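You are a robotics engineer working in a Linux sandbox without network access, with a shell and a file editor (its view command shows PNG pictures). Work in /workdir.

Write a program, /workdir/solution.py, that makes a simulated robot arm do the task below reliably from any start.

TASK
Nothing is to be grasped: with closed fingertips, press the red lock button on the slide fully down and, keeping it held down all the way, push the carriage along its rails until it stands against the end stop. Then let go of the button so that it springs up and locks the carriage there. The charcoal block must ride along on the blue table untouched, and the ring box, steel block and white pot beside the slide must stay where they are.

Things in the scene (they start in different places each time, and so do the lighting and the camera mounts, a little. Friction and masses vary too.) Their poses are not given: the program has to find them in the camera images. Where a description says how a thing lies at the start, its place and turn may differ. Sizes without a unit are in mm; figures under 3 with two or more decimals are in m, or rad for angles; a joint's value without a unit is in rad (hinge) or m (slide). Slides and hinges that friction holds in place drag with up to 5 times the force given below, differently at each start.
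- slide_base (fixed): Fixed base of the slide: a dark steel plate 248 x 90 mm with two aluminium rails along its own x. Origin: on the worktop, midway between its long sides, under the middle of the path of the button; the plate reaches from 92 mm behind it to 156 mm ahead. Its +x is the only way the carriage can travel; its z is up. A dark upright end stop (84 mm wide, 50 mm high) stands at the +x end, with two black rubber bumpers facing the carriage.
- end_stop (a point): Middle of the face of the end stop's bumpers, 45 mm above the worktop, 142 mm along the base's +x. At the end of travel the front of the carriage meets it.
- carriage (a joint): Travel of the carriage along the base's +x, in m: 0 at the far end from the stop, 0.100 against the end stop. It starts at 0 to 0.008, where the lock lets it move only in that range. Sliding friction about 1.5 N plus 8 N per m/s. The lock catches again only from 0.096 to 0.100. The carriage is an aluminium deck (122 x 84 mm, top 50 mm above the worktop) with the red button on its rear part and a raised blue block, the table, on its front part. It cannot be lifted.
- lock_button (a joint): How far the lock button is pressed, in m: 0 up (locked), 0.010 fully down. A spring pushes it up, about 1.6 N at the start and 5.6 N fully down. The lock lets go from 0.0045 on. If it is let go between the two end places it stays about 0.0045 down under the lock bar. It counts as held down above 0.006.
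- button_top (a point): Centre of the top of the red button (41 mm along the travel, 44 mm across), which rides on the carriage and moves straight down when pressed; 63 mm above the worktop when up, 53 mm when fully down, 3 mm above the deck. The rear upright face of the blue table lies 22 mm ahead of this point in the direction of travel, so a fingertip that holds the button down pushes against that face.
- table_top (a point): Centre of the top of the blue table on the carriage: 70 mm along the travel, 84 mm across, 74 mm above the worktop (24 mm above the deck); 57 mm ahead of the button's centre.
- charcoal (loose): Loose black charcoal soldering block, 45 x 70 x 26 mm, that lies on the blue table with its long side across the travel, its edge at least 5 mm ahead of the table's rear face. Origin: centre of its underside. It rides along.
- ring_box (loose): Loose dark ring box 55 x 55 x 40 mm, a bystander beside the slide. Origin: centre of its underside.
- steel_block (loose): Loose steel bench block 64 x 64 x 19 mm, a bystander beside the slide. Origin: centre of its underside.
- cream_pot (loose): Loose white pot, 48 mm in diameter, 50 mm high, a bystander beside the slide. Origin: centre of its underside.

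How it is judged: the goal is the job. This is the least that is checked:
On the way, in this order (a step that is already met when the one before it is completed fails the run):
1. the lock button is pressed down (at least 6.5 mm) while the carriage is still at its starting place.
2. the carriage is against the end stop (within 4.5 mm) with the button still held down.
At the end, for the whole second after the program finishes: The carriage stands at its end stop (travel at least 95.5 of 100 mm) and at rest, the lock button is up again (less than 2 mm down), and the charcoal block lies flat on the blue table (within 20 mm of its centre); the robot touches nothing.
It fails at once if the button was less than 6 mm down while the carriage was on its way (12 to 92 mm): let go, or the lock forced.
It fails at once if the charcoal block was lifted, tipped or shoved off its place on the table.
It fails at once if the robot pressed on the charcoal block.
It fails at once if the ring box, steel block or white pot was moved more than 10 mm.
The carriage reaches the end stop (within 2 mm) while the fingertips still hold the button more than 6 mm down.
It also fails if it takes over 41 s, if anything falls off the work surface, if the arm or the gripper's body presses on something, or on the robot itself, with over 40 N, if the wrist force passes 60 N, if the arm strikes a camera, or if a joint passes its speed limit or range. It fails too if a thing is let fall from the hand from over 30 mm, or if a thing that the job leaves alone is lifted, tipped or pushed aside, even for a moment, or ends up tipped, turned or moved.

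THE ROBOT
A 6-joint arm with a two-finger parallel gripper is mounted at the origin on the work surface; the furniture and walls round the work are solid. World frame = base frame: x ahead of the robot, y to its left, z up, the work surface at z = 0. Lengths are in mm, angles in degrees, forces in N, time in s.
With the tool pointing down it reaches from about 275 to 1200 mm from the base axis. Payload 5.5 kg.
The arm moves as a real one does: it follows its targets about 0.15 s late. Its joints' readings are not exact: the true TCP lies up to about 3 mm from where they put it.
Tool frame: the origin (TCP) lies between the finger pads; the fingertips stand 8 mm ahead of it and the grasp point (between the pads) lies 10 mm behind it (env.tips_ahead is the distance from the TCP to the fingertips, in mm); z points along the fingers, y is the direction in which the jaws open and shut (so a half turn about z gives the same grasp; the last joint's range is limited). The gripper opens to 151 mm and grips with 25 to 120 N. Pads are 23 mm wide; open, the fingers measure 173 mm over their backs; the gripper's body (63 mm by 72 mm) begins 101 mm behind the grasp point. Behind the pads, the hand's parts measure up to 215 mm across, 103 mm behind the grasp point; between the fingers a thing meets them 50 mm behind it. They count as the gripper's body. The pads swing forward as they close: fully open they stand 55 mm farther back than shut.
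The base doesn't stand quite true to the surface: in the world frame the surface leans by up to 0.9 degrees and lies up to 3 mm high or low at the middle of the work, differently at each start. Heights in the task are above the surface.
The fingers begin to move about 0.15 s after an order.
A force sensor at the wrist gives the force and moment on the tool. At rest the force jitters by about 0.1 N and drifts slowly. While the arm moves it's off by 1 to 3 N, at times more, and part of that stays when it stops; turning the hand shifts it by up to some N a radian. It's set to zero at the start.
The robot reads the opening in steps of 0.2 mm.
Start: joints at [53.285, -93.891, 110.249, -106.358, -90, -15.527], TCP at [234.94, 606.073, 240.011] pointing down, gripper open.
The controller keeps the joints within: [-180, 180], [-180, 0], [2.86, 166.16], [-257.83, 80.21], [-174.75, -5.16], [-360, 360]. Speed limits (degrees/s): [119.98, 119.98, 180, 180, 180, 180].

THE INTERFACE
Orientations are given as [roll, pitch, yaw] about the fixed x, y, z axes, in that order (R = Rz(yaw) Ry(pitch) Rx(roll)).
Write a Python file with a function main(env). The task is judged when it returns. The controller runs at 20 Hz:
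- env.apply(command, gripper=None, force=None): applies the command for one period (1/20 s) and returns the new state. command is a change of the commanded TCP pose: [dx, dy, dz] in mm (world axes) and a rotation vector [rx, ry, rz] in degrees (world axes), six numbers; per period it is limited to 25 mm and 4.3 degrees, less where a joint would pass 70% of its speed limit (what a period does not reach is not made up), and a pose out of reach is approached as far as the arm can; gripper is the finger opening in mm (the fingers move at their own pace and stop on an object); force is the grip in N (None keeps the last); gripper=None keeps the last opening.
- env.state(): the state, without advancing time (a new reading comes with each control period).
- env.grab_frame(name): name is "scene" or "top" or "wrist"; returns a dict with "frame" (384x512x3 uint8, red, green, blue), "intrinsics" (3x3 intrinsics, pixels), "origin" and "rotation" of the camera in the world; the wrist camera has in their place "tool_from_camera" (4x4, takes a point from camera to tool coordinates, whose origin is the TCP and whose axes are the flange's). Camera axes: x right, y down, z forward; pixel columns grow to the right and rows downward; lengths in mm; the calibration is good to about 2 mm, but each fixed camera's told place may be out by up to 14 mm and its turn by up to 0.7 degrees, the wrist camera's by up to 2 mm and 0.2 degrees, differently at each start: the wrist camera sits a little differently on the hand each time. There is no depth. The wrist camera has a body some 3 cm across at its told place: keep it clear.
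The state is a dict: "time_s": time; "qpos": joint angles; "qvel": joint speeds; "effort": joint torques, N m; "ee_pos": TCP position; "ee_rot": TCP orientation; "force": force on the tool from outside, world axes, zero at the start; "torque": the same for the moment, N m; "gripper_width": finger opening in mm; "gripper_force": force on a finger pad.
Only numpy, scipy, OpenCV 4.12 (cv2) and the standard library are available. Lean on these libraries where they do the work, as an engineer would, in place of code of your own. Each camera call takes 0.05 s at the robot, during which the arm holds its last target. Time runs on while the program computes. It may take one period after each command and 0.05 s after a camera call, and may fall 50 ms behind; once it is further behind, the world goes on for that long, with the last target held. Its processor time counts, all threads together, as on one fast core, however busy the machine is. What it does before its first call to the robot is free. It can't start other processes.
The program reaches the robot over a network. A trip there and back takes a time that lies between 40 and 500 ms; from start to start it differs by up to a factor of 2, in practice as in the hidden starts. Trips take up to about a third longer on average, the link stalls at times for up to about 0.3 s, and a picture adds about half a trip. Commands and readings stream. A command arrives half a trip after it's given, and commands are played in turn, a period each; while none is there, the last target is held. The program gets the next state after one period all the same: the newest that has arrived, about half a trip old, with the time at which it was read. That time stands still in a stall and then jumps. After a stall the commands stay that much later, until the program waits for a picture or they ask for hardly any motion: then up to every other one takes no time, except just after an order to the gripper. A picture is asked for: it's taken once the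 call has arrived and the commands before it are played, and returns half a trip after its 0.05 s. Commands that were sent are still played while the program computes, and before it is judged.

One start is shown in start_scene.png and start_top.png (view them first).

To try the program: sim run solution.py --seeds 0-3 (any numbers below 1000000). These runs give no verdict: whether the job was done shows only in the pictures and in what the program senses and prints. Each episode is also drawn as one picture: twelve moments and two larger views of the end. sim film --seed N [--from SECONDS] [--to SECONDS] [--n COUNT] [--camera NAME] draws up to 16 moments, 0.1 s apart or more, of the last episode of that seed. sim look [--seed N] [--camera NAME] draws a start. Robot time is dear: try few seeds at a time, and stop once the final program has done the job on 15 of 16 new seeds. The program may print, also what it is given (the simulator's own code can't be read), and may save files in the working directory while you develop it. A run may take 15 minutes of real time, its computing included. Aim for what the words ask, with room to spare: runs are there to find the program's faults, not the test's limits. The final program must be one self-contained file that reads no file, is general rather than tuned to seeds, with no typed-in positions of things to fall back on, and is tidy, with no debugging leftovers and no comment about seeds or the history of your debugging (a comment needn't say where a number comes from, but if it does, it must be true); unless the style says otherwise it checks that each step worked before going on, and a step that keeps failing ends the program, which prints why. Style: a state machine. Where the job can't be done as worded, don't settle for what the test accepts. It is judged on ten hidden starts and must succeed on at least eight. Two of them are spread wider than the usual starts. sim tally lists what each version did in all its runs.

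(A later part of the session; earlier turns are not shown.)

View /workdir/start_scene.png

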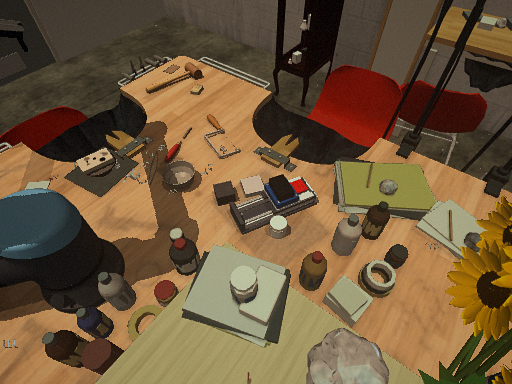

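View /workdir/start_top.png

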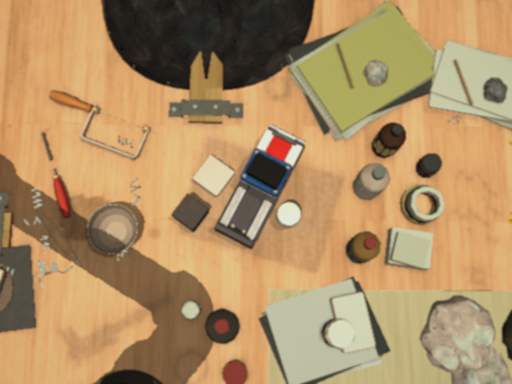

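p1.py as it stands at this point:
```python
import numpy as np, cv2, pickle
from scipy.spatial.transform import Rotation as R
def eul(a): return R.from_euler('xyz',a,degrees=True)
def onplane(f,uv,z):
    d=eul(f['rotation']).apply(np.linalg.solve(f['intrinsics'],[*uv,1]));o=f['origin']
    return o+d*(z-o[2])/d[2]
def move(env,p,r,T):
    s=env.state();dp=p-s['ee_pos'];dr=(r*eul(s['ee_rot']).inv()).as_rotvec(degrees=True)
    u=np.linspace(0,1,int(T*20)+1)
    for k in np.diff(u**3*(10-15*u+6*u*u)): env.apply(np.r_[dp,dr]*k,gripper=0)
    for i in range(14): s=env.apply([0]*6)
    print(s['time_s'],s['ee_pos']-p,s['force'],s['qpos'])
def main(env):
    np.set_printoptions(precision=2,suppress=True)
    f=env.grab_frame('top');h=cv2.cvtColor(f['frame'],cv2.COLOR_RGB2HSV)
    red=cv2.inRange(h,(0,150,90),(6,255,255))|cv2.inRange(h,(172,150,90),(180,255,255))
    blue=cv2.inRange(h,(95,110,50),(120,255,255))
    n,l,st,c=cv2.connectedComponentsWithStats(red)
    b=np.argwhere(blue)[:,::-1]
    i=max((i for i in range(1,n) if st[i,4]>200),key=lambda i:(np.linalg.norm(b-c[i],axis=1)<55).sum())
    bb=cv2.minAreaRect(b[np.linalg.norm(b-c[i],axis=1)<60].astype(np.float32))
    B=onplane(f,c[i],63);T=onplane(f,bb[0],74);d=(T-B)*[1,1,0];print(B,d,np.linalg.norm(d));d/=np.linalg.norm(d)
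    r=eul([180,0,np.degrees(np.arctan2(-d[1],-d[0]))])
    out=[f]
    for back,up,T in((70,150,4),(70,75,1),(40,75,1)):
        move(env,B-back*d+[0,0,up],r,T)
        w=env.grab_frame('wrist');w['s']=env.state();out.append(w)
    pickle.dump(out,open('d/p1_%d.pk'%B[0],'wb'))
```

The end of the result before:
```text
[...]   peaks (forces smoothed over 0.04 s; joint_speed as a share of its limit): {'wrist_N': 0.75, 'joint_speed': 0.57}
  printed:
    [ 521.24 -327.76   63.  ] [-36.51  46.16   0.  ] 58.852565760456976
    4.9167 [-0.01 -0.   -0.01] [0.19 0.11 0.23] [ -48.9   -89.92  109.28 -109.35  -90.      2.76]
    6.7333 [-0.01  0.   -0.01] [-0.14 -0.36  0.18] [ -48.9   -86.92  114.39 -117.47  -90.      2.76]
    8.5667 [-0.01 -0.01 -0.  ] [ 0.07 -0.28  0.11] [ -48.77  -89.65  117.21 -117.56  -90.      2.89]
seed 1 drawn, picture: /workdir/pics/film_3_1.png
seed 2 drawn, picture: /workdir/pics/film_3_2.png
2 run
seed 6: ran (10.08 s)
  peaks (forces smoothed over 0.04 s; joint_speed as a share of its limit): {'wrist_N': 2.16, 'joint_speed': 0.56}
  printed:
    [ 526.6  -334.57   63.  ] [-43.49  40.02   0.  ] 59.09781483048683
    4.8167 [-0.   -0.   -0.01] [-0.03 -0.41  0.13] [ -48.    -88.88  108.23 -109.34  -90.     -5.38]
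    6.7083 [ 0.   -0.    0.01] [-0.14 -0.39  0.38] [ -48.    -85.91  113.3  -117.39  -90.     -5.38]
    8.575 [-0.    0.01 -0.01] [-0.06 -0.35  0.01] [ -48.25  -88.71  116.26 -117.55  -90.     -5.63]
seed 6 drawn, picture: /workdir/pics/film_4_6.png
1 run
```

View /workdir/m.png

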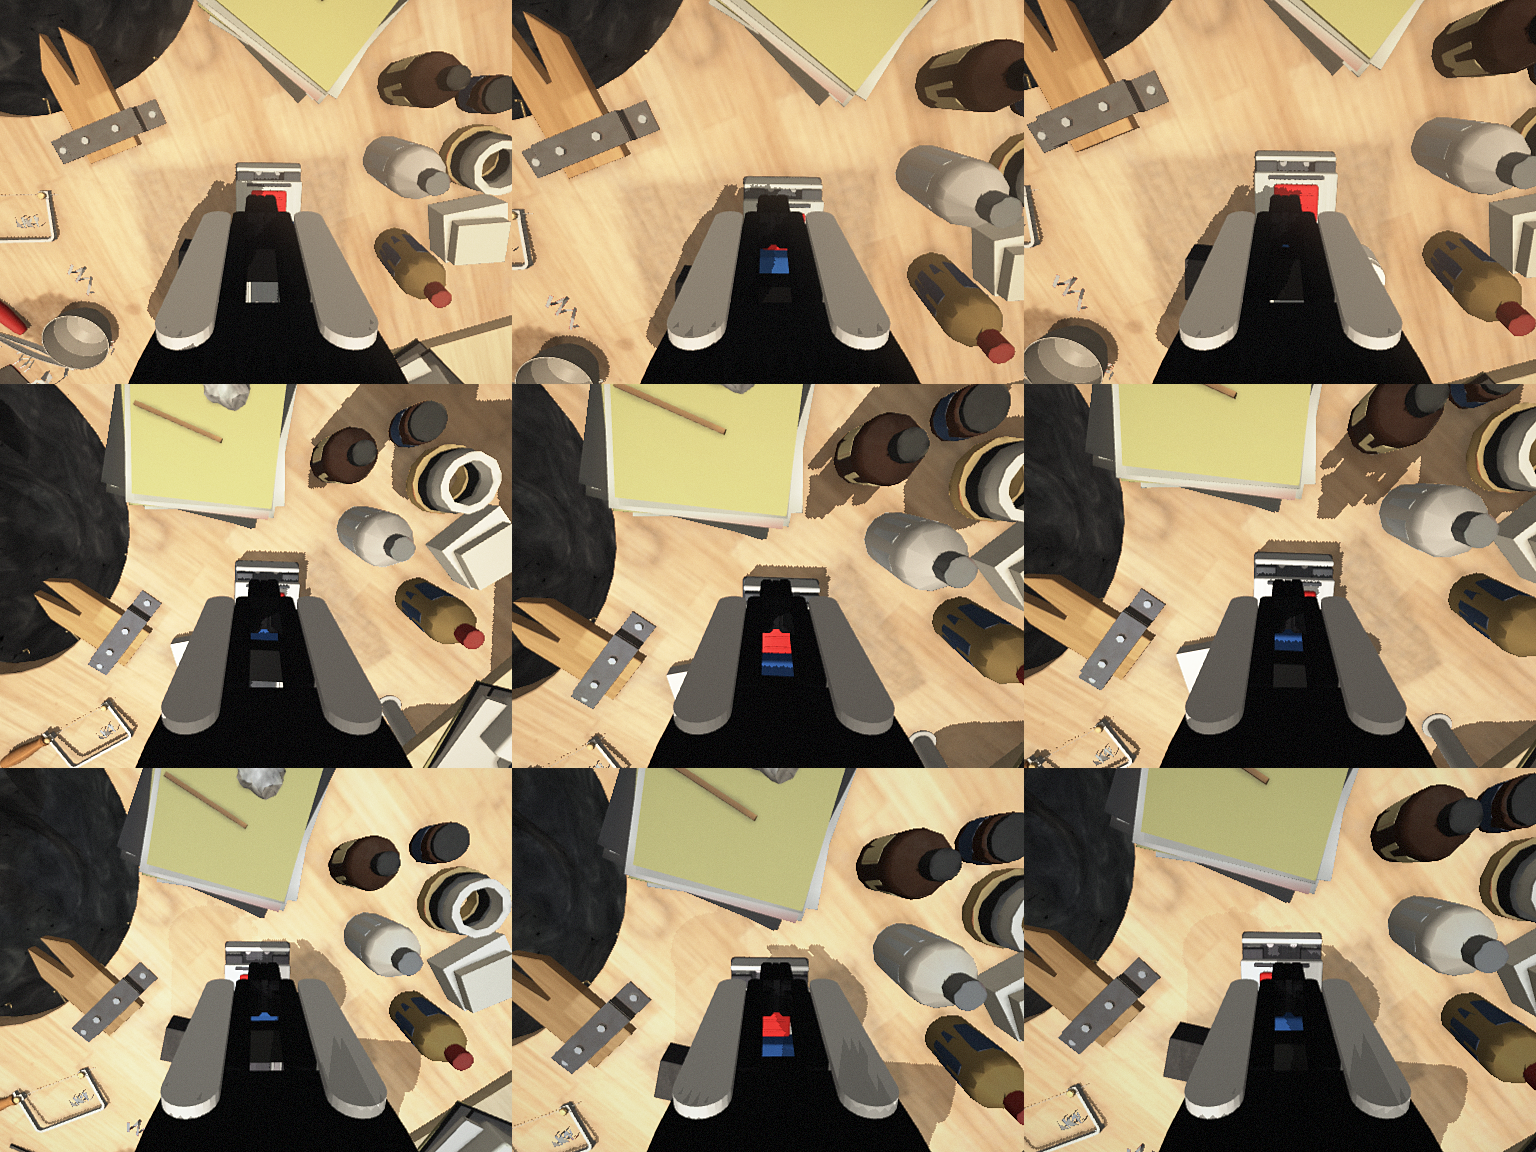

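```bash
cd /workdir; rm d/p1_*; sed -i 's/((70,150,4),(70,75,1),(40,75,1))/((-105,150,4),(-105,85,1),(-150,85,1))/' p1.py
sim run p1.py --seeds 1-2;sim run p1.py --seeds 6; python3 -c "
import pickle,glob,cv2,numpy as np
cv2.imwrite('m.png',np.vstack([np.hstack([cv2.resize(w['frame'][:210,130:386,::-1],None,fx=2,fy=2,interpolation=0) for w in pickle.load(open(f,'rb'))[1:]]) for f in sorted(glob.glob('d/p1_*'))]))"
```

View /workdir/m.png

```text
seed 1: ran (10.05 s)
  peaks (forces smoothed over 0.04 s; joint_speed as a share of its limit): {'wrist_N': 0.63, 'joint_speed': 0.64}
  printed:
    [ 468.31 -294.66   63.  ] [-54.93  21.17   0.  ] 58.873826467651526
    4.8167 [-0. -0. -0.] [-0.42  0.61 -0.25] [ -57.46 -115.09  128.39 -103.31  -90.    -36.38]
    6.6833 [ 0.    0.01 -0.  ] [-0.66  0.19 -0.19] [ -57.46 -112.69  133.92 -111.23  -90.    -36.38]
    8.55 [ 0. -0. -0.] [-0.08  0.26  0.35] [ -61.55 -118.67  136.95 -108.28  -90.    -40.47]
seed 2: ran (10.01 s)
  peaks (forces smoothed over 0.04 s; joint_speed as a share of its limit): {'wrist_N': 0.63, 'joint_speed': 0.54}
  printed:
    [ 521.24 -327.76   63.  ] [-36.51  46.16   0.  ] 58.852565760456976
    4.9167 [-0.   -0.   -0.01] [0.18 0.11 0.26] [ -47.91 -107.04  123.55 -106.52  -90.      3.75]
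    6.7333 [-0.01  0.   -0.01] [-0.13 -0.35  0.19] [ -47.91 -104.41  128.71 -114.3   -90.      3.75]
    8.5667 [-0.01 -0.   -0.  ] [ 0.07 -0.27  0.11] [ -47.53 -109.34  131.96 -112.62  -90.      4.13]
seed 1 drawn, picture: /workdir/pics/film_6_1.png
seed 2 drawn, picture: /workdir/pics/film_6_2.png
2 run
seed 6: ran (10.08 s)
  peaks (forces smoothed over 0.04 s; joint_speed as a share of its limit): {'wrist_N': 1.85, 'joint_speed': 0.56}
  printed:
    [ 526.6  -334.57   63.  ] [-43.49  40.02   0.  ] 59.09781483048683
    4.8167 [-0.   -0.   -0.01] [-0.01 -0.43  0.13] [ -49.9  -106.7   123.33 -106.63  -90.     -7.28]
    6.7083 [ 0.   -0.    0.01] [-0.12 -0.39  0.42] [ -49.9  -104.07  128.47 -114.4   -90.     -7.28]
    8.575 [-0.    0.01 -0.01] [-0.06 -0.36 -0.01] [ -50.63 -109.33  131.96 -112.63  -90.     -8.01]
seed 6 drawn, picture: /workdir/pics/film_7_6.png
1 run
```

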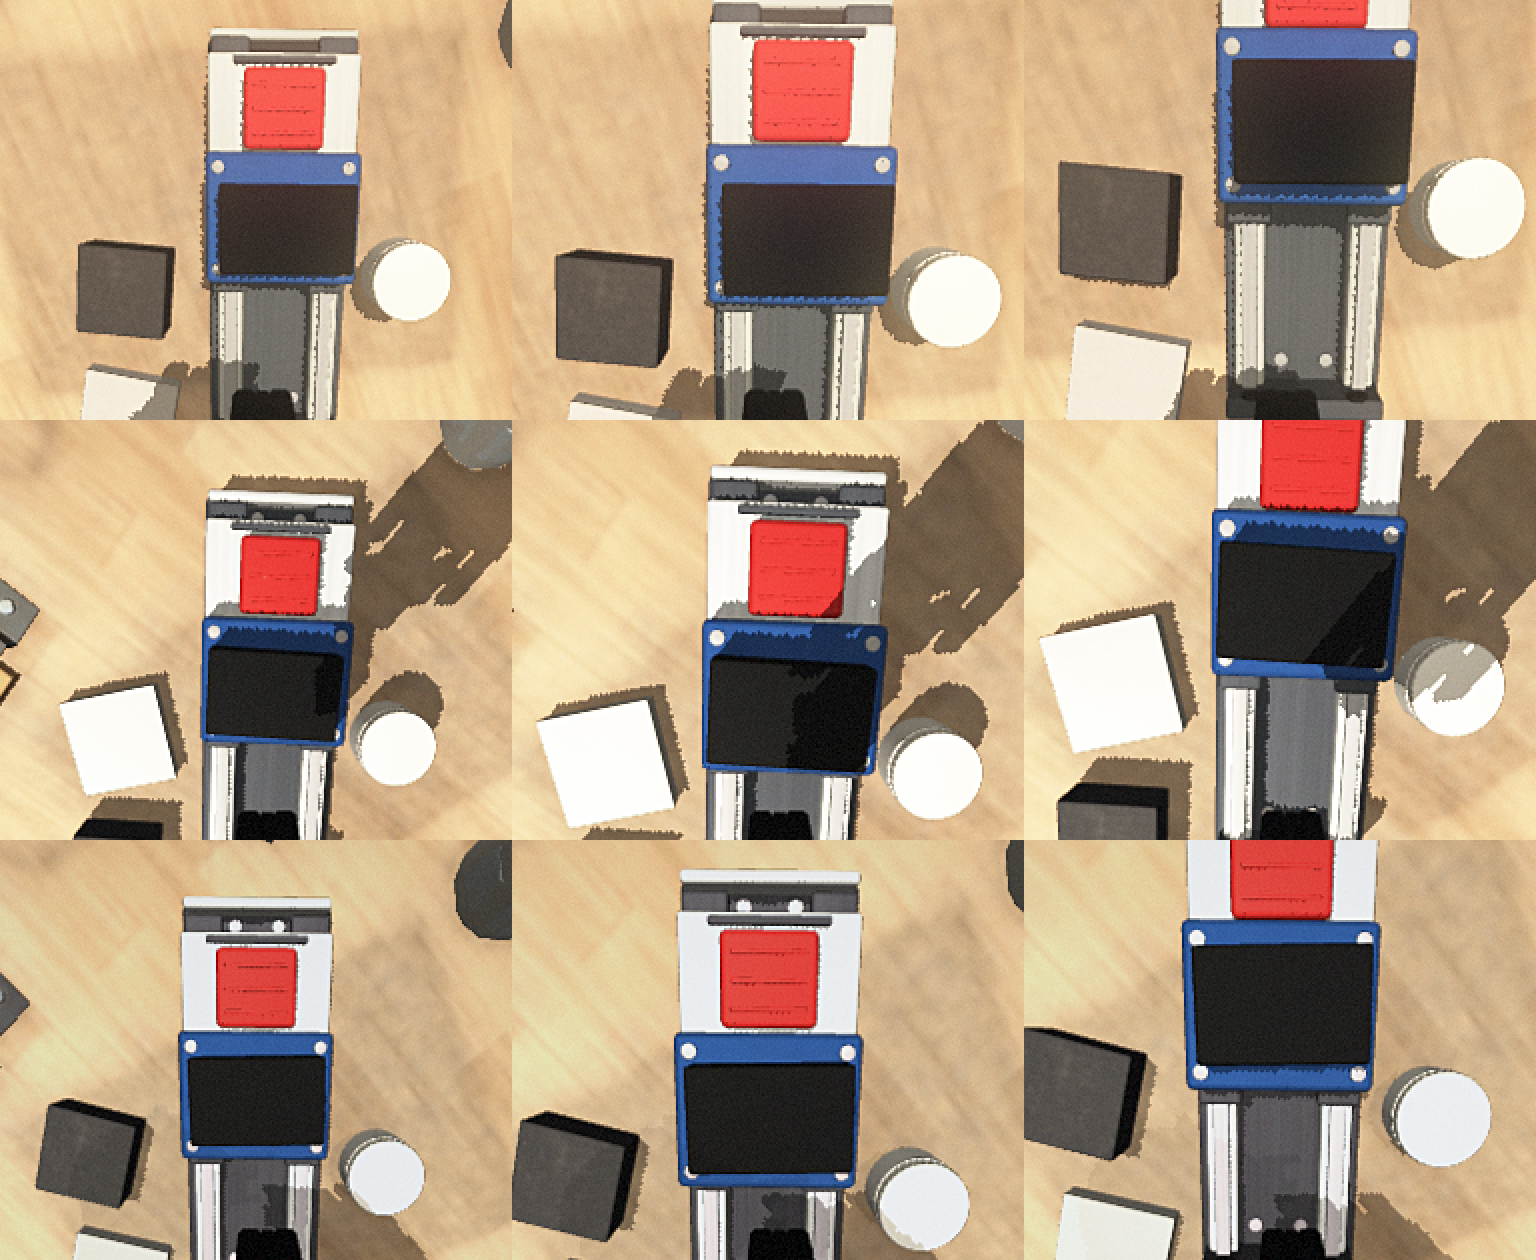

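```bash
cd /workdir; cat > solution.py <<'E'
"""Press the slide's lock button, push the carriage to its end stop, let it lock.

A state machine: SURVEY, INSPECT, APPROACH, PRESS, PUSH, RELEASE, VERIFY.
Lengths are in mm, forces in N, times in s.
"""
from dataclasses import dataclass

import cv2
import numpy as np
from scipy.optimize import least_squares
from scipy.spatial.transform import Rotation

PERIOD = 0.05
UP = np.array([0.0, 0.0, 1.0])

# The slide. Sizes are (along the travel, across it).
BUTTON_SIZE = np.array([41.0, 44.0])
BUTTON_HEIGHT = 63.0
BUTTON_STROKE = 10.0
TABLE_SIZE = np.array([70.0, 84.0])
TABLE_HEIGHT = 74.0
TABLE_AHEAD = 57.0          # table centre, from the button centre
FACE_AHEAD = 22.0           # table's rear face, from the button centre
TRAVEL_MIN, TRAVEL_MAX = 92.0, 100.0


class StepFailed(Exception):
    """A step did not have the effect it should have."""


def rotation(roll_pitch_yaw):
    return Rotation.from_euler("xyz", roll_pitch_yaw, degrees=True)


# ------------------------------------------------------------------ vision

@dataclass
class View:
    """A picture and the pose of its camera in the world."""
    image: np.ndarray
    intrinsics: np.ndarray
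    origin: np.ndarray
    turn: Rotation

    def on_plane(self, pixels, height):
        """World xy of pixels that show points at the given height."""
        rays = np.column_stack([pixels, np.ones(len(pixels))])
        rays = self.turn.apply(rays @ np.linalg.inv(self.intrinsics).T)
        return self.origin[:2] + rays[:, :2] * (height - self.origin[2]) / rays[:, 2:]


@dataclass
class Carriage:
    button: np.ndarray      # centre of the button's top when it is up
    heading: float          # direction of travel, rad
    misfit: float           # mean distance of the seen outlines from the model

    @property
    def ahead(self):
        return np.array([np.cos(self.heading), np.sin(self.heading), 0.0])

    @property
    def across(self):
        return np.cross(UP, self.ahead)


def colour_patches(image):
    """Contours of the red and of the blue patches in a picture."""
    hsv = cv2.cvtColor(image, cv2.COLOR_RGB2HSV)
    red = (cv2.inRange(hsv, (0, 135, 60), (6, 255, 255))
           | cv2.inRange(hsv, (170, 135, 60), (180, 255, 255)))
    blue = cv2.inRange(hsv, (98, 95, 40), (124, 255, 255))

    def patches(mask, least_area):
        contours, _ = cv2.findContours(mask, cv2.RETR_EXTERNAL, cv2.CHAIN_APPROX_NONE)
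        return [c[:, 0] for c in contours if cv2.contourArea(c) >= least_area]

    return patches(red, 100), patches(blue, 12)


def outline(pixels, count=80):
    """Evenly spaced points round the convex hull of some pixels."""
    hull = cv2.convexHull(pixels)[:, 0]
    loop = np.vstack([hull, hull[:1]])
    length = np.r_[0, np.cumsum(np.linalg.norm(np.diff(loop, axis=0), axis=1))]
    marks = np.linspace(0, length[-1], count, endpoint=False)
    return np.column_stack([np.interp(marks, length, column) for column in loop.T])


def fit_carriage(button_edge, table_edge):
    """Fit the rectangles of button and table to their outlines in world xy."""
    def distances(guess):
        x, y, heading, button_bleed, table_bleed = guess
        c, s = np.cos(heading), np.sin(heading)
        axes = np.array([[c, -s], [s, c]])
        button = (button_edge - (x, y)) @ axes
        table = (table_edge - (x, y)) @ axes - (TABLE_AHEAD, 0)
        return np.r_[(abs(button) - BUTTON_SIZE / 2).max(axis=1) - button_bleed,
                     (abs(table) - TABLE_SIZE / 2).max(axis=1) - table_bleed]

    centre = button_edge.mean(axis=0)
    dx, dy = table_edge.mean(axis=0) - centre
    fit = least_squares(distances, [*centre, np.arctan2(dy, dx), 0, 0], loss="soft_l1",
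                        f_scale=0.5, x_scale=[1, 1, 0.02, 1, 1], max_nfev=25)
    x, y, heading = fit.x[:3]
    misfit = abs(distances([x, y, heading, 0, 0])).mean()
    return Carriage(np.array([x, y, BUTTON_HEIGHT]), heading, misfit)


def find_carriage(view, worst_misfit):
    """Find a red patch of the button's size with the blue table next to it."""
    reds, blues = colour_patches(view.image)
    blues_xy = [view.on_plane(blue, TABLE_HEIGHT) for blue in blues]
    reach = 1.15 * np.linalg.norm(TABLE_SIZE / 2 + (TABLE_AHEAD, 0))
    found = []
    for red in reds:
        edge = view.on_plane(outline(red), BUTTON_HEIGHT)
        share = cv2.contourArea(edge.astype(np.float32)) / BUTTON_SIZE.prod()
        near = [blue for blue, xy in zip(blues, blues_xy)
                if np.linalg.norm(xy - edge.mean(axis=0), axis=1).max() < reach]
        if near and 0.5 < share < 1.5:
            table_edge = view.on_plane(outline(np.vstack(near)), TABLE_HEIGHT)
            found.append(fit_carriage(edge, table_edge))
    best = min(found, key=lambda carriage: carriage.misfit, default=None)
    if best is None or best.misfit > worst_misfit:
        raise StepFailed("no red button with a blue table next to it is in sight")
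    return best
E
cat > tv.py <<'E'
from solution import *
import pickle,glob,time
np.set_printoptions(precision=2,suppress=True)
for f in sorted(glob.glob('d/p1_*'))+['d/p0.pk']:
    L=pickle.load(open(f,'rb'))
    if isinstance(L,dict):L=[L['scene']]
    for w in L:
        if 's' in w:
            r=rotation(w['s']['ee_rot']);T=w['tool_from_camera']
            v=View(w['frame'],w['intrinsics'],w['s']['ee_pos']+r.apply(T[:3,3]),r*Rotation.from_matrix(T[:3,:3]))
        else: v=View(w['frame'],w['intrinsics'],w['origin'],rotation(w['rotation']))
        t=time.time();c=find_carriage(v,99);print(c.button,round(np.degrees(c.heading),2),round(c.misfit,2),round(time.time()-t,3))
    print()
w=pickle.load(open('d/p0.pk','rb'))['top']
for i in range(1,9):
    c=find_carriage(View(cv2.imread(f'pics/look_{i}.png')[...,::-1].copy(),w['intrinsics'],w['origin'],rotation(w['rotation'])),99);print(c.button,np.degrees(c.heading),c.misfit)
E
python3 tv.py
```

```text
[ 467.33 -294.49   63.  ] 158.55 1.29 0.009
[ 481.72 -311.68   63.  ] 158.01 0.75 0.005
[ 481.4  -311.33   63.  ] 158.16 0.7 0.004
Traceback (most recent call last):
  File "/workdir/tv.py", line 12, in <module>
    t=time.time();c=find_carriage(v,99);print(c.button,round(np.degrees(c.heading),2),round(c.misfit,2),round(time.time()-t,3))
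                    ~~~~~~~~~~~~~^^^^^^
  File "/workdir/solution.py", line 126, in find_carriage
    raise StepFailed("no red button with a blue table next to it is in sight")
solution.StepFailed: no red button with a blue table next to it is in sight
```

```bash
cd /workdir; sed -i 's/for w in L:/for w in L[:3]:/' tv.py; python3 tv.py; wc -l solution.py
```

```text
[ 467.33 -294.49   63.  ] 158.55 1.29 0.008
[ 481.72 -311.68   63.  ] 158.01 0.75 0.005
[ 481.4  -311.33   63.  ] 158.16 0.7 0.005

[ 520.56 -327.16   63.  ] 127.97 1.37 0.007
[ 511.06 -329.26   63.  ] 126.46 0.78 0.005
[ 510.74 -329.08   63.  ] 126.17 0.63 0.005

[ 525.94 -333.91   63.  ] 139.05 2.34 0.005
[ 528.27 -330.39   63.  ] 136.94 0.51 0.004
[ 527.85 -330.58   63.  ] 136.76 0.44 0.004

[ 478.95 -314.28   63.  ] 161.93 2.25 0.007

[ 467.29 -294.49   63.  ] 158.5160105726532 1.3126716727938175
[ 489.66 -319.15   63.  ] 128.4378857407474 2.0614837164844104
[ 490.78 -330.     63.  ] 145.37638878996873 1.6303619721287892
[ 476.23 -308.91   63.  ] 129.4982929022107 1.39252015690384
[ 504.52 -248.17   63.  ] 135.27236821022953 2.7148840969673396
[ 502.82 -317.81   63.  ] 135.6234032174473 3.101583362344813
[ 484.24 -295.7    63.  ] 132.6342160591613 1.409703274273612
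[ 468.12 -285.48   63.  ] 157.56405483554292 1.8157604459124463
127 solution.py
```

```bash
cd /workdir; cp solution.py vision_part.py; cat > p2.py <<'E'
exec(open('/workdir/vision_part.py').read().replace('@dataclass','@dataclass'))
E
cat vision_part.py > p2.py; cat >> p2.py <<'E'
import pickle
LOG=[]
class Arm:
    def __init__(s,env):
        s.env=env;s.s=env.state();s.p=np.array(s.s['ee_pos']);s.r=rotation(s.s['ee_rot']);s.tag=''
    def step(s,d=np.zeros(3),r=np.zeros(3)):
        s.s=s.env.apply(np.r_[d,r],gripper=0);s.p=s.p+d;s.r=Rotation.from_rotvec(r,degrees=True)*s.r
        LOG.append((s.tag,s.s['time_s'],*s.p,*s.s['ee_pos'],*s.s['force'],s.s['gripper_width']))
    def wait(s,T):
        for i in range(int(T*20)):s.step()
    def move(s,p,r,T):
        dp=p-s.p;dr=(r*s.r.inv()).as_rotvec(degrees=True);u=np.linspace(0,1,int(T*20)+1)
        for k in np.diff(u**3*(10-15*u+6*u*u)): s.step(dp*k,dr*k)
    def view(s):
        w=s.env.grab_frame('wrist');st=s.env.state();r=rotation(st['ee_rot']);T=w['tool_from_camera']
        return View(w['frame'],w['intrinsics'],st['ee_pos']+r.apply(T[:3,3]),r*Rotation.from_matrix(T[:3,:3]))
def main(env):
    a=Arm(env);w=env.grab_frame('top');c=find_carriage(View(w['frame'],w['intrinsics'],w['origin'],rotation(w['rotation'])),6)
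    a.move(c.button+90*c.ahead+90*UP,rotation([180,0,np.degrees(c.heading)+180]),4.5);a.wait(.5)
    c=find_carriage(a.view(),2)
    r=Rotation.from_rotvec(-8*c.across,degrees=True)*rotation([180,0,np.degrees(c.heading)+180]);z=r.apply(UP);print(z@c.ahead)
    P=c.button+4.5*c.ahead-8*z
    a.move(P+70*UP,r,1.2);a.move(P+9*UP,r,1.2);a.wait(.5);f0=np.mean([l[8:11] for l in LOG[-5:]],0)
    a.tag='press'
    for i in range(200):
        a.step(-UP*.15)
        if (a.s['force']-f0)[2]>8:break
    a.step(UP*(a.s['ee_pos']-a.p)[2]);a.tag='hold';a.wait(.7);a.step(-.3*UP);a.wait(.7)
    a.tag='push';p0=a.p
    while (a.p-p0)@c.ahead<112:
        d=(a.p-p0)@c.ahead
        a.step(c.ahead*(.75 if 8<d<90 else .2))
        if (a.s['force']-f0)@c.ahead>18:break
    a.step(c.ahead*((a.s['ee_pos']-a.p)@c.ahead));a.tag='hold2';a.wait(.7)
    a.tag='up'
    for i in range(40):a.step(UP*.4)
    a.tag='';a.move(a.p+80*UP-20*c.ahead,r,1);a.wait(.3)
    pickle.dump((LOG,c.button,c.heading,f0,P),open('d/p2.pk','wb'))
E
sim run p2.py --seeds 2; cat > pl.py <<'E'
import pickle,numpy as np
np.set_printoptions(precision=2,suppress=True)
L,B,h,f0,P=pickle.load(open('d/p2.pk','rb'))
M=np.array([[np.cos(h),np.sin(h),0],[-np.sin(h),np.cos(h),0],[0,0,1]])
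for i,l in enumerate(L):
    if l[0] and i%3==0: print(l[0],round(l[1],2),M@(l[2:5]-P),M@(l[5:8]-P),M@(l[8:11]-f0),l[11])
E
python3 pl.py; python3 -c "import matplotlib"
```

```text
seed 2: stopped at 28.17 s: the force at the wrist passed 60 N (28.17 s)
  peaks (forces smoothed over 0.04 s; joint_speed as a share of its limit): {'wrist_N': 60.36, 'joint_speed': 0.49}
  printed:
    0.13917310096006547
seed 2 drawn, picture: /workdir/pics/film_8_2.png
1 run
Traceback (most recent call last):
  File "/workdir/pl.py", line 3, in <module>
    L,B,h,f0,P=pickle.load(open('d/p2.pk','rb'))
                           ~~~~^^^^^^^^^^^^^^^^
FileNotFoundError: [Errno 2] No such file or directory: 'd/p2.pk'
Traceback (most recent call last):
  File "<string>", line 1, in <module>
    import matplotlib
ModuleNotFoundError: No module named 'matplotlib'
```

View /workdir/pics/film_8_2.png

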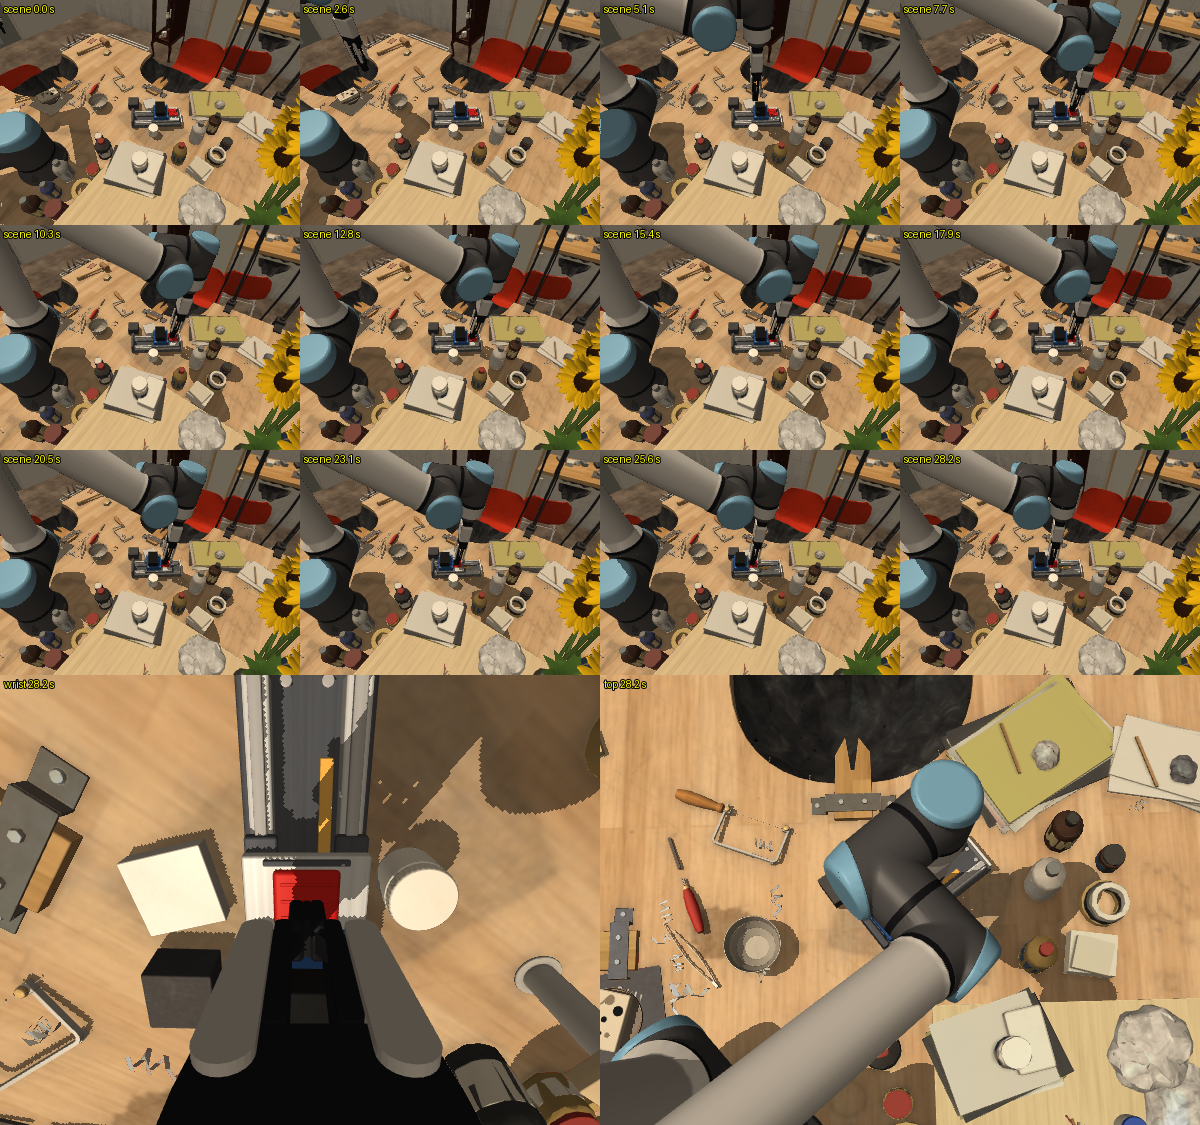

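```bash
cd /workdir; python3 - <<'E'
s=open('p2.py').read()
s=s.replace("    def wait(s,T):","        if s.tag: print(s.tag,round(s.s['time_s'],2),*np.round(np.r_[s.M@(s.p-s.P),s.M@(s.s['ee_pos']-s.P),s.M@(s.s['force']-s.f0)],2),s.s['gripper_width'],file=s.log,flush=True)\n    def wait(s,T):")
s=s.replace("    a.tag='press'","    a.tag='press';a.M=np.array([c.ahead,c.across,UP]);a.P=P;a.f0=f0;a.log=open('d/p2.log','w')")
s=s.replace("(.75 if 8<d<90 else .2)","(.75 if 3<d<90 else .1)").replace("ahead>18","ahead>14")
open('p2.py','w').write(s)
E
sim run p2.py --seeds 2; awk 'NR%3==0 || $1~/hold/' d/p2.log; grep push d/p2.log | tail -15
```

```text
seed 2: stopped at 31.84 s: the force at the wrist passed 60 N (31.84 s)
  peaks (forces smoothed over 0.04 s; joint_speed as a share of its limit): {'wrist_N': 60.02, 'joint_speed': 0.49}
  printed:
    0.13917310096006547
seed 2 drawn, picture: /workdir/pics/film_9_2.png
1 run
press 8.39 -0.0 -0.0 8.55 -0.0 -0.01 8.98 -0.16 -0.09 -0.09 -0.0
press 8.54 -0.0 -0.0 8.1 -0.0 -0.01 8.68 -0.09 -0.17 -0.01 0.0
press 8.7 -0.0 -0.0 7.65 -0.0 -0.01 8.22 -0.28 0.05 0.02 -0.0
press 8.85 -0.0 -0.0 7.2 -0.0 -0.0 7.77 -0.11 0.05 -0.08 0.0
press 9.0 -0.0 -0.0 6.75 0.0 -0.01 7.31 -0.1 0.04 -0.17 0.0
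press 9.15 -0.0 -0.0 6.3 0.0 -0.0 6.87 -0.51 0.02 -0.21 0.0
press 9.29 -0.0 -0.0 5.85 -0.0 -0.01 6.45 -0.31 0.03 -0.24 -0.0
press 9.44 -0.0 -0.0 5.4 0.0 -0.01 5.99 -0.29 -0.07 0.01 -0.0
press 9.6 -0.0 -0.0 4.95 0.01 -0.01 5.52 -0.39 0.24 -0.1 -0.0
press 9.75 -0.0 -0.0 4.5 0.0 0.0 5.07 -0.23 0.12 0.23 0.0
press 9.9 -0.0 -0.0 4.05 -0.0 -0.01 4.75 0.02 0.12 0.14 -0.0
press 10.04 -0.0 -0.0 3.6 -0.0 -0.0 4.36 0.25 0.09 0.22 0.0
press 10.19 -0.0 -0.0 3.15 -0.0 -0.0 3.92 -0.13 0.32 -0.06 -0.0
press 10.34 -0.0 -0.0 2.7 -0.01 -0.0 3.47 -0.09 0.25 0.15 -0.0
press 10.5 -0.0 -0.0 2.25 -0.0 -0.0 3.0 -0.02 0.15 0.01 0.0
press 10.65 -0.0 -0.0 1.8 0.0 -0.0 2.55 -0.16 -0.02 -0.24 -0.0
press 10.8 -0.0 -0.0 1.35 -0.01 -0.01 2.1 -0.07 0.12 0.21 0.0
press 10.95 -0.0 -0.0 0.9 -0.0 -0.01 1.64 -0.31 0.11 0.08 0.0
press 11.09 -0.0 -0.0 0.45 -0.0 -0.0 1.22 -0.04 0.15 -0.09 0.0
press 11.25 -0.0 -0.0 -0.0 -0.0 -0.0 0.75 0.24 0.13 0.37 0.0
press 11.4 -0.0 -0.0 -0.45 -0.05 -0.02 0.37 0.25 -0.01 1.79 0.0
press 11.55 -0.0 -0.0 -0.9 -0.04 -0.01 -0.07 0.58 -0.0 2.13 0.0
press 11.7 -0.0 -0.0 -1.35 -0.06 -0.02 -0.51 0.69 0.06 2.0 0.0
press 11.84 -0.0 -0.0 -1.8 -0.05 -0.03 -0.93 0.55 -0.04 2.18 0.0
press 12.0 -0.0 -0.0 -2.25 -0.06 -0.03 -1.4 0.59 -0.15 2.68 0.0
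press 12.15 -0.0 -0.0 -2.7 -0.06 -0.02 -1.84 0.89 -0.3 2.76 0.0
press 12.3 -0.0 -0.0 -3.15 -0.07 -0.03 -2.28 0.92 -0.13 2.92 0.0
press 12.45 -0.0 -0.0 -3.6 -0.07 -0.03 -2.72 0.83 -0.12 2.85 0.0
press 12.59 -0.0 -0.0 -4.05 -0.07 -0.03 -3.14 0.86 0.18 2.98 0.0
press 12.75 -0.0 -0.0 -4.5 -0.07 -0.03 -3.62 1.03 -0.26 3.34 0.0
press 12.9 -0.0 -0.0 -4.95 -0.07 -0.04 -4.05 1.39 -0.03 3.47 0.0
press 13.04 -0.0 -0.0 -5.4 -0.08 -0.04 -4.47 1.32 -0.09 3.75 0.0
press 13.19 -0.0 -0.0 -5.85 -0.07 -0.05 -4.91 1.11 0.11 3.61 0.0
press 13.34 -0.0 -0.0 -6.3 -0.08 -0.05 -5.36 1.31 -0.01 3.97 0.0
press 13.49 -0.0 -0.0 -6.75 -0.08 -0.04 -5.81 1.49 -0.0 4.2 0.0
press 13.64 -0.0 -0.0 -7.2 -0.08 -0.06 -6.24 1.56 -0.2 4.36 0.0
press 13.79 -0.0 -0.0 -7.65 -0.08 -0.05 -6.69 1.36 0.14 4.31 0.0
press 13.95 -0.0 -0.0 -8.1 -0.08 -0.05 -7.16 1.82 -0.19 4.52 0.0
press 14.1 -0.0 -0.0 -8.55 -0.09 -0.06 -7.6 1.56 -0.42 4.87 0.0
press 14.24 -0.0 -0.0 -9.0 -0.09 -0.07 -8.02 2.02 -0.3 4.91 0.0
press 14.4 -0.0 -0.0 -9.45 -0.09 -0.07 -8.49 1.81 -0.32 4.98 0.0
press 14.54 -0.0 -0.0 -9.9 -0.08 -0.06 -8.91 2.34 0.02 5.19 0.0
press 14.7 -0.0 -0.0 -10.35 -0.1 -0.07 -9.37 2.19 -0.49 5.72 0.0
press 14.84 -0.0 -0.0 -9.57 -0.29 -0.09 -9.61 2.35 -0.18 9.55 0.0
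hold 14.89 -0.0 -0.0 -9.57 -0.41 -0.09 -9.67 2.72 -0.33 10.99 0.0
hold 14.94 -0.0 -0.0 -9.57 -0.52 -0.1 -9.71 2.28 -0.08 12.34 0.0
hold 14.99 -0.0 -0.0 -9.57 -0.58 -0.1 -9.65 2.18 0.0 10.88 0.0
hold 15.04 -0.0 -0.0 -9.57 -0.5 -0.08 -9.5 0.92 -0.06 6.64 0.0
hold 15.1 -0.0 -0.0 -9.57 -0.45 -0.07 -9.37 0.79 -0.18 5.64 0.0
hold 15.14 -0.0 -0.0 -9.57 -0.44 -0.07 -9.29 0.26 -0.6 5.58 0.0
hold 15.2 -0.0 -0.0 -9.57 -0.45 -0.07 -9.22 0.39 -0.45 5.32 0.0
hold 15.25 -0.0 -0.0 -9.57 -0.45 -0.07 -9.19 0.23 -0.29 5.2 0.0
hold 15.3 -0.0 -0.0 -9.57 -0.43 -0.07 -9.18 0.32 -0.4 5.4 0.0
hold 15.34 -0.0 -0.0 -9.57 -0.44 -0.07 -9.18 0.19 -0.32 5.37 0.0
hold 15.4 -0.0 -0.0 -9.57 -0.44 -0.07 -9.16 0.36 -0.28 5.6 0.0
hold 15.45 -0.0 -0.0 -9.57 -0.44 -0.06 -9.16 0.03 -0.31 5.54 0.0
hold 15.5 -0.0 -0.0 -9.57 -0.44 -0.07 -9.17 0.4 -0.35 5.55 0.0
hold 15.54 -0.0 -0.0 -9.57 -0.44 -0.07 -9.17 0.32 -0.22 5.32 0.0
hold 15.6 -0.0 -0.0 -9.87 -0.44 -0.07 -9.17 0.3 -0.07 5.29 0.0
hold 15.64 -0.0 -0.0 -9.87 -0.44 -0.06 -9.17 0.27 -0.21 5.58 0.0
hold 15.69 -0.0 -0.0 -9.87 -0.44 -0.07 -9.2 0.36 -0.44 5.54 0.0
hold 15.74 -0.0 -0.0 -9.87 -0.44 -0.07 -9.29 0.29 -0.43 5.57 0.0
hold 15.79 -0.0 -0.0 -9.87 -0.43 -0.07 -9.37 0.22 -0.19 5.67 0.0
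hold 15.84 -0.0 -0.0 -9.87 -0.44 -0.07 -9.41 0.2 -0.23 5.59 0.0
hold 15.9 -0.0 -0.0 -9.87 -0.44 -0.07 -9.44 0.39 -0.51 5.41 0.0
hold 15.95 -0.0 -0.0 -9.87 -0.44 -0.07 -9.45 0.25 -0.23 5.5 0.0
hold 16.0 -0.0 -0.0 -9.87 -0.44 -0.07 -9.45 0.52 -0.19 5.29 0.0
hold 16.04 -0.0 -0.0 -9.87 -0.44 -0.06 -9.46 0.42 -0.14 5.53 0.0
hold 16.1 -0.0 -0.0 -9.87 -0.44 -0.07 -9.46 0.36 -0.29 5.58 0.0
hold 16.15 -0.0 -0.0 -9.87 -0.44 -0.06 -9.46 0.31 -0.37 5.6 0.0
hold 16.19 -0.0 -0.0 -9.87 -0.45 -0.07 -9.45 0.35 -0.44 5.66 0.0
hold 16.25 -0.0 -0.0 -9.87 -0.44 -0.08 -9.46 0.45 -0.3 5.52 0.0
hold 16.3 -0.0 -0.0 -9.87 -0.44 -0.07 -9.46 0.31 -0.29 5.66 0.0
push 16.35 0.1 -0.0 -9.87 -0.44 -0.07 -9.46 0.3 -0.53 5.63 0.0
push 16.49 0.4 -0.0 -9.87 -0.41 -0.08 -9.45 -0.02 -0.28 5.37 0.0
push 16.64 0.7 -0.0 -9.87 -0.31 -0.08 -9.38 -1.12 -0.42 5.56 0.0
push 16.79 1.0 -0.0 -9.87 -0.19 -0.09 -9.29 -2.38 -0.48 5.36 0.0
push 16.95 1.3 -0.0 -9.87 0.03 -0.09 -9.25 -2.47 -0.53 5.31 0.0
push 17.09 1.6 -0.0 -9.87 0.23 -0.1 -9.25 -2.45 -0.6 5.5 0.0
push 17.19 1.9 -0.0 -9.87 0.48 -0.11 -9.24 -2.51 -0.45 5.46 0.0
push 17.39 2.2 0.0 -9.87 0.92 -0.1 -9.25 -2.37 -0.69 5.42 0.0
push 17.55 2.5 0.0 -9.87 1.26 -0.1 -9.25 -2.36 -0.7 5.24 0.0
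push 17.7 2.8 0.0 -9.87 1.56 -0.1 -9.24 -2.64 -0.61 4.94 0.0
push 17.85 3.75 0.0 -9.87 1.85 -0.1 -9.25 -2.65 -0.67 5.35 0.0
push 17.99 6.0 -0.0 -9.87 2.53 -0.09 -9.24 -2.71 -0.35 5.63 0.0
push 18.15 8.25 -0.0 -9.87 4.59 -0.09 -9.24 -2.79 -0.72 5.0 0.0
push 18.3 10.5 -0.0 -9.87 6.8 -0.1 -9.24 -2.46 -0.81 5.88 0.0
push 18.45 12.75 -0.0 -9.87 9.04 -0.08 -9.24 -2.48 -0.9 5.45 0.0
push 18.59 15.0 -0.0 -9.87 11.16 -0.08 -9.24 -2.56 -0.44 5.06 0.0
push 18.75 17.25 -0.0 -9.87 13.55 -0.08 -9.25 -2.77 -0.62 5.33 0.0
push 18.9 19.5 -0.0 -9.87 15.79 -0.07 -9.25 -2.69 -0.55 5.15 0.0
push 18.97 21.75 -0.0 -9.87 16.79 -0.06 -9.25 -2.34 -0.75 5.15 0.0
push 19.2 24.0 -0.0 -9.87 19.75 -0.06 -9.26 -2.34 0.05 5.41 0.0
push 19.35 26.25 -0.0 -9.87 20.98 -0.06 -9.24 -2.86 0.02 5.37 0.0
push 19.5 28.5 -0.0 -9.87 23.07 -0.05 -9.25 -2.99 -0.42 5.05 0.0
push 19.64 30.75 -0.0 -9.87 25.17 -0.05 -9.25 -2.98 -0.04 5.1 0.0
push 19.79 33.0 -0.0 -9.87 27.42 -0.04 -9.25 -2.57 -0.09 5.61 0.0
push 19.94 35.25 -0.0 -9.87 29.67 -0.04 -9.25 -2.43 -0.31 5.1 0.0
push 20.09 37.5 -0.0 -9.87 31.91 -0.04 -9.25 -2.49 0.12 5.42 0.0
push 20.24 39.75 -0.0 -9.87 34.17 -0.03 -9.26 -2.68 0.06 5.08 0.0
push 20.4 42.0 -0.0 -9.87 36.54 -0.02 -9.26 -2.85 -0.16 5.4 0.0
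push 20.54 44.25 -0.0 -9.87 38.67 -0.02 -9.26 -2.87 0.04 4.85 0.0
push 20.7 46.5 -0.0 -9.87 41.04 -0.02 -9.26 -2.42 -0.33 5.17 0.0
push 20.84 48.75 -0.0 -9.87 43.16 -0.01 -9.26 -2.85 0.67 5.37 0.0
push 21.0 51.0 -0.0 -9.87 45.54 -0.01 -9.27 -2.7 0.22 5.65 0.0
push 21.15 53.25 -0.0 -9.87 47.79 0.0 -9.27 -2.63 0.89 5.35 0.0
push 21.29 55.5 -0.0 -9.87 49.91 -0.0 -9.27 -2.49 0.27 5.54 0.0
push 21.44 57.75 -0.0 -9.87 52.16 0.0 -9.26 -2.89 0.81 5.2 0.0
push 21.6 60.0 -0.0 -9.87 54.54 0.01 -9.27 -2.58 1.11 5.59 0.0
push 21.75 62.25 -0.0 -9.87 56.79 0.02 -9.27 -2.8 1.12 5.59 0.0
push 21.9 64.5 -0.0 -9.87 59.03 0.02 -9.27 -3.36 1.08 5.9 0.0
push 22.04 66.75 -0.0 -9.87 61.15 0.02 -9.26 -3.0 1.02 5.51 0.0
push 22.2 69.0 -0.0 -9.87 63.52 0.03 -9.25 -2.53 1.07 6.1 0.0
push 22.35 71.25 -0.0 -9.87 65.75 0.03 -9.24 -2.74 0.89 5.75 0.0
push 22.5 73.5 -0.0 -9.87 68.0 0.04 -9.24 -2.84 1.52 5.59 0.0
push 22.64 75.75 -0.0 -9.87 70.12 0.04 -9.25 -3.04 1.26 6.44 0.0
push 22.79 78.0 -0.0 -9.87 72.37 0.04 -9.24 -2.8 1.87 6.47 0.0
push 22.94 80.25 -0.0 -9.87 74.61 0.05 -9.24 -2.75 1.28 6.15 0.0
push 23.1 82.5 -0.0 -9.87 76.98 0.05 -9.22 -2.71 1.39 6.41 0.0
push 23.24 84.75 -0.0 -9.87 79.09 0.06 -9.22 -2.79 1.58 6.27 0.0
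push 23.39 87.0 -0.0 -9.87 81.33 0.06 -9.22 -2.36 1.05 6.45 0.0
push 23.55 89.25 -0.0 -9.87 83.7 0.06 -9.21 -2.97 1.6 6.52 0.0
push 23.69 90.85 -0.0 -9.87 85.82 0.07 -9.21 -2.81 1.67 6.96 0.0
push 23.84 91.15 -0.0 -9.87 88.06 0.07 -9.19 -3.04 1.84 7.22 0.0
push 23.99 91.45 -0.0 -9.87 89.72 0.07 -9.2 -2.43 1.87 6.91 0.0
push 24.14 91.75 -0.0 -9.87 90.3 0.08 -9.2 -2.57 1.35 7.29 0.0
push 24.24 92.05 -0.0 -9.87 90.52 0.08 -9.2 -2.56 1.5 7.17 0.0
push 24.45 92.35 -0.0 -9.87 90.94 0.08 -9.2 -2.82 1.69 7.2 0.0
push 24.6 92.65 -0.0 -9.87 91.23 0.09 -9.2 -2.77 1.74 7.23 0.0
push 24.74 92.95 -0.0 -9.87 91.51 0.08 -9.19 -2.74 1.68 7.23 0.0
push 24.9 93.25 -0.0 -9.87 91.83 0.09 -9.19 -2.61 1.72 7.19 0.0
push 25.05 93.55 -0.0 -9.87 92.13 0.09 -9.2 -2.83 1.91 6.97 0.0
push 25.2 93.85 -0.0 -9.87 92.42 0.08 -9.19 -2.64 1.75 6.9 0.0
push 25.35 94.15 -0.0 -9.87 92.66 0.09 -9.19 -2.7 2.09 6.7 0.0
push 25.5 94.45 -0.0 -9.87 93.03 0.09 -9.19 -2.51 2.11 7.21 0.0
push 25.65 94.75 -0.0 -9.87 93.34 0.08 -9.19 -2.52 1.91 7.14 0.0
push 25.8 95.05 -0.0 -9.87 93.63 0.09 -9.19 -2.71 1.89 7.27 0.0
push 25.94 95.35 -0.0 -9.87 93.92 0.09 -9.2 -2.77 1.89 7.22 0.0
push 26.09 95.65 -0.0 -9.87 94.23 0.09 -9.2 -3.0 2.12 7.45 0.0
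push 26.25 95.95 -0.0 -9.87 94.53 0.09 -9.19 -2.79 2.03 7.23 0.0
push 26.37 96.25 -0.0 -9.87 94.77 0.09 -9.19 -2.77 1.98 6.78 0.0
push 26.55 96.55 -0.0 -9.87 95.12 0.09 -9.19 -2.83 2.05 6.94 0.0
push 26.7 96.85 -0.0 -9.87 95.35 0.09 -9.19 -2.76 2.13 6.7 0.0
push 26.85 97.15 -0.0 -9.87 95.7 0.08 -9.18 -3.78 1.95 6.94 0.0
push 27.0 97.45 -0.0 -9.87 95.85 0.09 -9.13 -4.92 2.24 5.24 0.0
push 27.14 97.75 -0.0 -9.87 95.99 0.09 -9.07 -5.9 1.97 5.17 0.0
push 27.3 98.05 -0.0 -9.87 96.28 0.06 -9.05 -5.88 1.49 5.46 -0.0
push 27.44 98.35 -0.0 -9.87 96.54 0.04 -9.04 -5.88 1.52 5.19 -0.0
push 27.59 98.65 -0.0 -9.87 96.85 0.01 -9.04 -5.93 1.31 5.46 -0.0
push 27.74 98.95 -0.0 -9.87 97.14 0.0 -9.05 -5.7 0.58 5.7 -0.0
push 27.9 99.25 -0.0 -9.87 97.46 -0.01 -9.04 -6.01 0.71 5.48 -0.0
push 28.04 99.55 0.0 -9.87 97.74 -0.02 -9.04 -6.17 0.61 5.39 -0.0
push 28.19 99.85 0.0 -9.87 98.03 -0.02 -9.04 -6.08 0.25 5.39 -0.0
push 28.35 100.15 0.0 -9.87 98.35 -0.03 -9.03 -6.06 0.39 5.7 -0.0
push 28.49 100.45 0.0 -9.87 98.63 -0.03 -9.04 -5.59 0.29 5.36 -0.0
push 28.65 100.75 0.0 -9.87 98.94 -0.03 -9.03 -6.22 0.04 5.39 -0.0
push 28.79 101.05 0.0 -9.87 99.23 -0.04 -9.03 -5.92 -0.03 5.69 -0.0
push 28.94 101.35 0.0 -9.87 99.54 -0.04 -9.04 -5.73 0.14 5.46 -0.0
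push 29.09 101.65 0.0 -9.87 99.83 -0.04 -9.03 -5.84 0.23 5.15 -0.0
push 29.24 101.95 0.0 -9.87 100.13 -0.04 -9.03 -5.96 0.46 5.82 -0.0
push 29.4 102.25 0.0 -9.87 100.45 -0.05 -9.03 -5.87 0.03 5.56 -0.0
push 29.54 102.55 0.0 -9.87 100.73 -0.04 -9.04 -6.09 -0.09 5.45 -0.0
push 29.7 102.85 0.0 -9.87 100.83 -0.04 -8.96 -8.59 -0.06 3.39 -0.0
push 29.85 103.15 0.0 -9.87 100.93 -0.04 -8.92 -10.62 -0.08 1.25 -0.0
push 29.99 103.45 0.0 -9.87 101.02 -0.04 -8.88 -13.36 0.11 -0.94 -0.0
push 30.15 103.75 0.0 -9.87 101.12 -0.03 -8.84 -15.67 -0.26 -3.79 -0.0
push 30.3 104.05 0.0 -9.87 101.21 -0.03 -8.8 -18.24 -0.72 -6.56 -0.0
push 30.45 104.35 0.0 -9.87 101.29 -0.02 -8.77 -21.13 -0.54 -9.16 -0.0
push 30.59 104.65 0.0 -9.87 101.37 -0.03 -8.73 -23.48 -0.67 -11.98 -0.0
push 30.63 104.95 0.0 -9.87 101.39 -0.02 -8.72 -23.98 -0.42 -12.99 -0.0
push 30.89 105.25 0.0 -9.87 101.49 -0.01 -8.69 -27.62 -0.91 -16.76 -0.0
push 31.05 105.55 0.0 -9.87 101.55 -0.02 -8.66 -29.78 -1.11 -18.9 -0.0
push 31.2 105.85 0.0 -9.87 101.68 -0.01 -8.61 -34.57 -1.45 -24.18 -0.0
push 31.35 106.15 0.0 -9.87 101.77 -0.01 -8.57 -37.89 -1.56 -27.91 -0.0
push 31.49 106.45 0.0 -9.87 101.83 0.0 -8.54 -40.6 -1.84 -30.91 -0.0
push 31.65 106.75 0.0 -9.87 101.92 0.0 -8.51 -44.04 -2.43 -34.38 -0.0
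push 31.79 107.05 0.0 -9.87 101.99 0.01 -8.48 -46.58 -2.38 -37.37 -0.0
push 31.1 105.65 0.0 -9.87 101.59 -0.02 -8.65 -31.3 -1.33 -20.48 -0.0
push 31.14 105.75 0.0 -9.87 101.64 -0.01 -8.63 -32.6 -1.39 -22.01 -0.0
push 31.2 105.85 0.0 -9.87 101.68 -0.01 -8.61 -34.57 -1.45 -24.18 -0.0
push 31.24 105.95 0.0 -9.87 101.71 -0.01 -8.6 -35.68 -1.47 -24.93 -0.0
push 31.3 106.05 0.0 -9.87 101.75 -0.01 -8.59 -37.13 -1.54 -26.59 -0.0
push 31.35 106.15 0.0 -9.87 101.77 -0.01 -8.57 -37.89 -1.56 -27.91 -0.0
push 31.4 106.25 0.0 -9.87 101.79 -0.0 -8.56 -38.8 -2.03 -29.25 -0.0
push 31.44 106.35 0.0 -9.87 101.81 -0.0 -8.55 -39.77 -2.04 -29.82 -0.0
push 31.49 106.45 0.0 -9.87 101.83 0.0 -8.54 -40.6 -1.84 -30.91 -0.0
push 31.55 106.55 0.0 -9.87 101.87 -0.01 -8.53 -41.58 -2.03 -32.56 -0.0
push 31.6 106.65 0.0 -9.87 101.9 0.0 -8.53 -43.05 -2.22 -33.53 -0.0
push 31.65 106.75 0.0 -9.87 101.92 0.0 -8.51 -44.04 -2.43 -34.38 -0.0
push 31.7 106.85 0.0 -9.87 101.94 -0.0 -8.5 -44.59 -2.33 -35.18 -0.0
push 31.75 106.95 0.0 -9.87 101.97 0.01 -8.49 -46.2 -2.32 -36.39 -0.0
push 31.79 107.05 0.0 -9.87 101.99 0.01 -8.48 -46.58 -2.38 -37.37 -0.0
```

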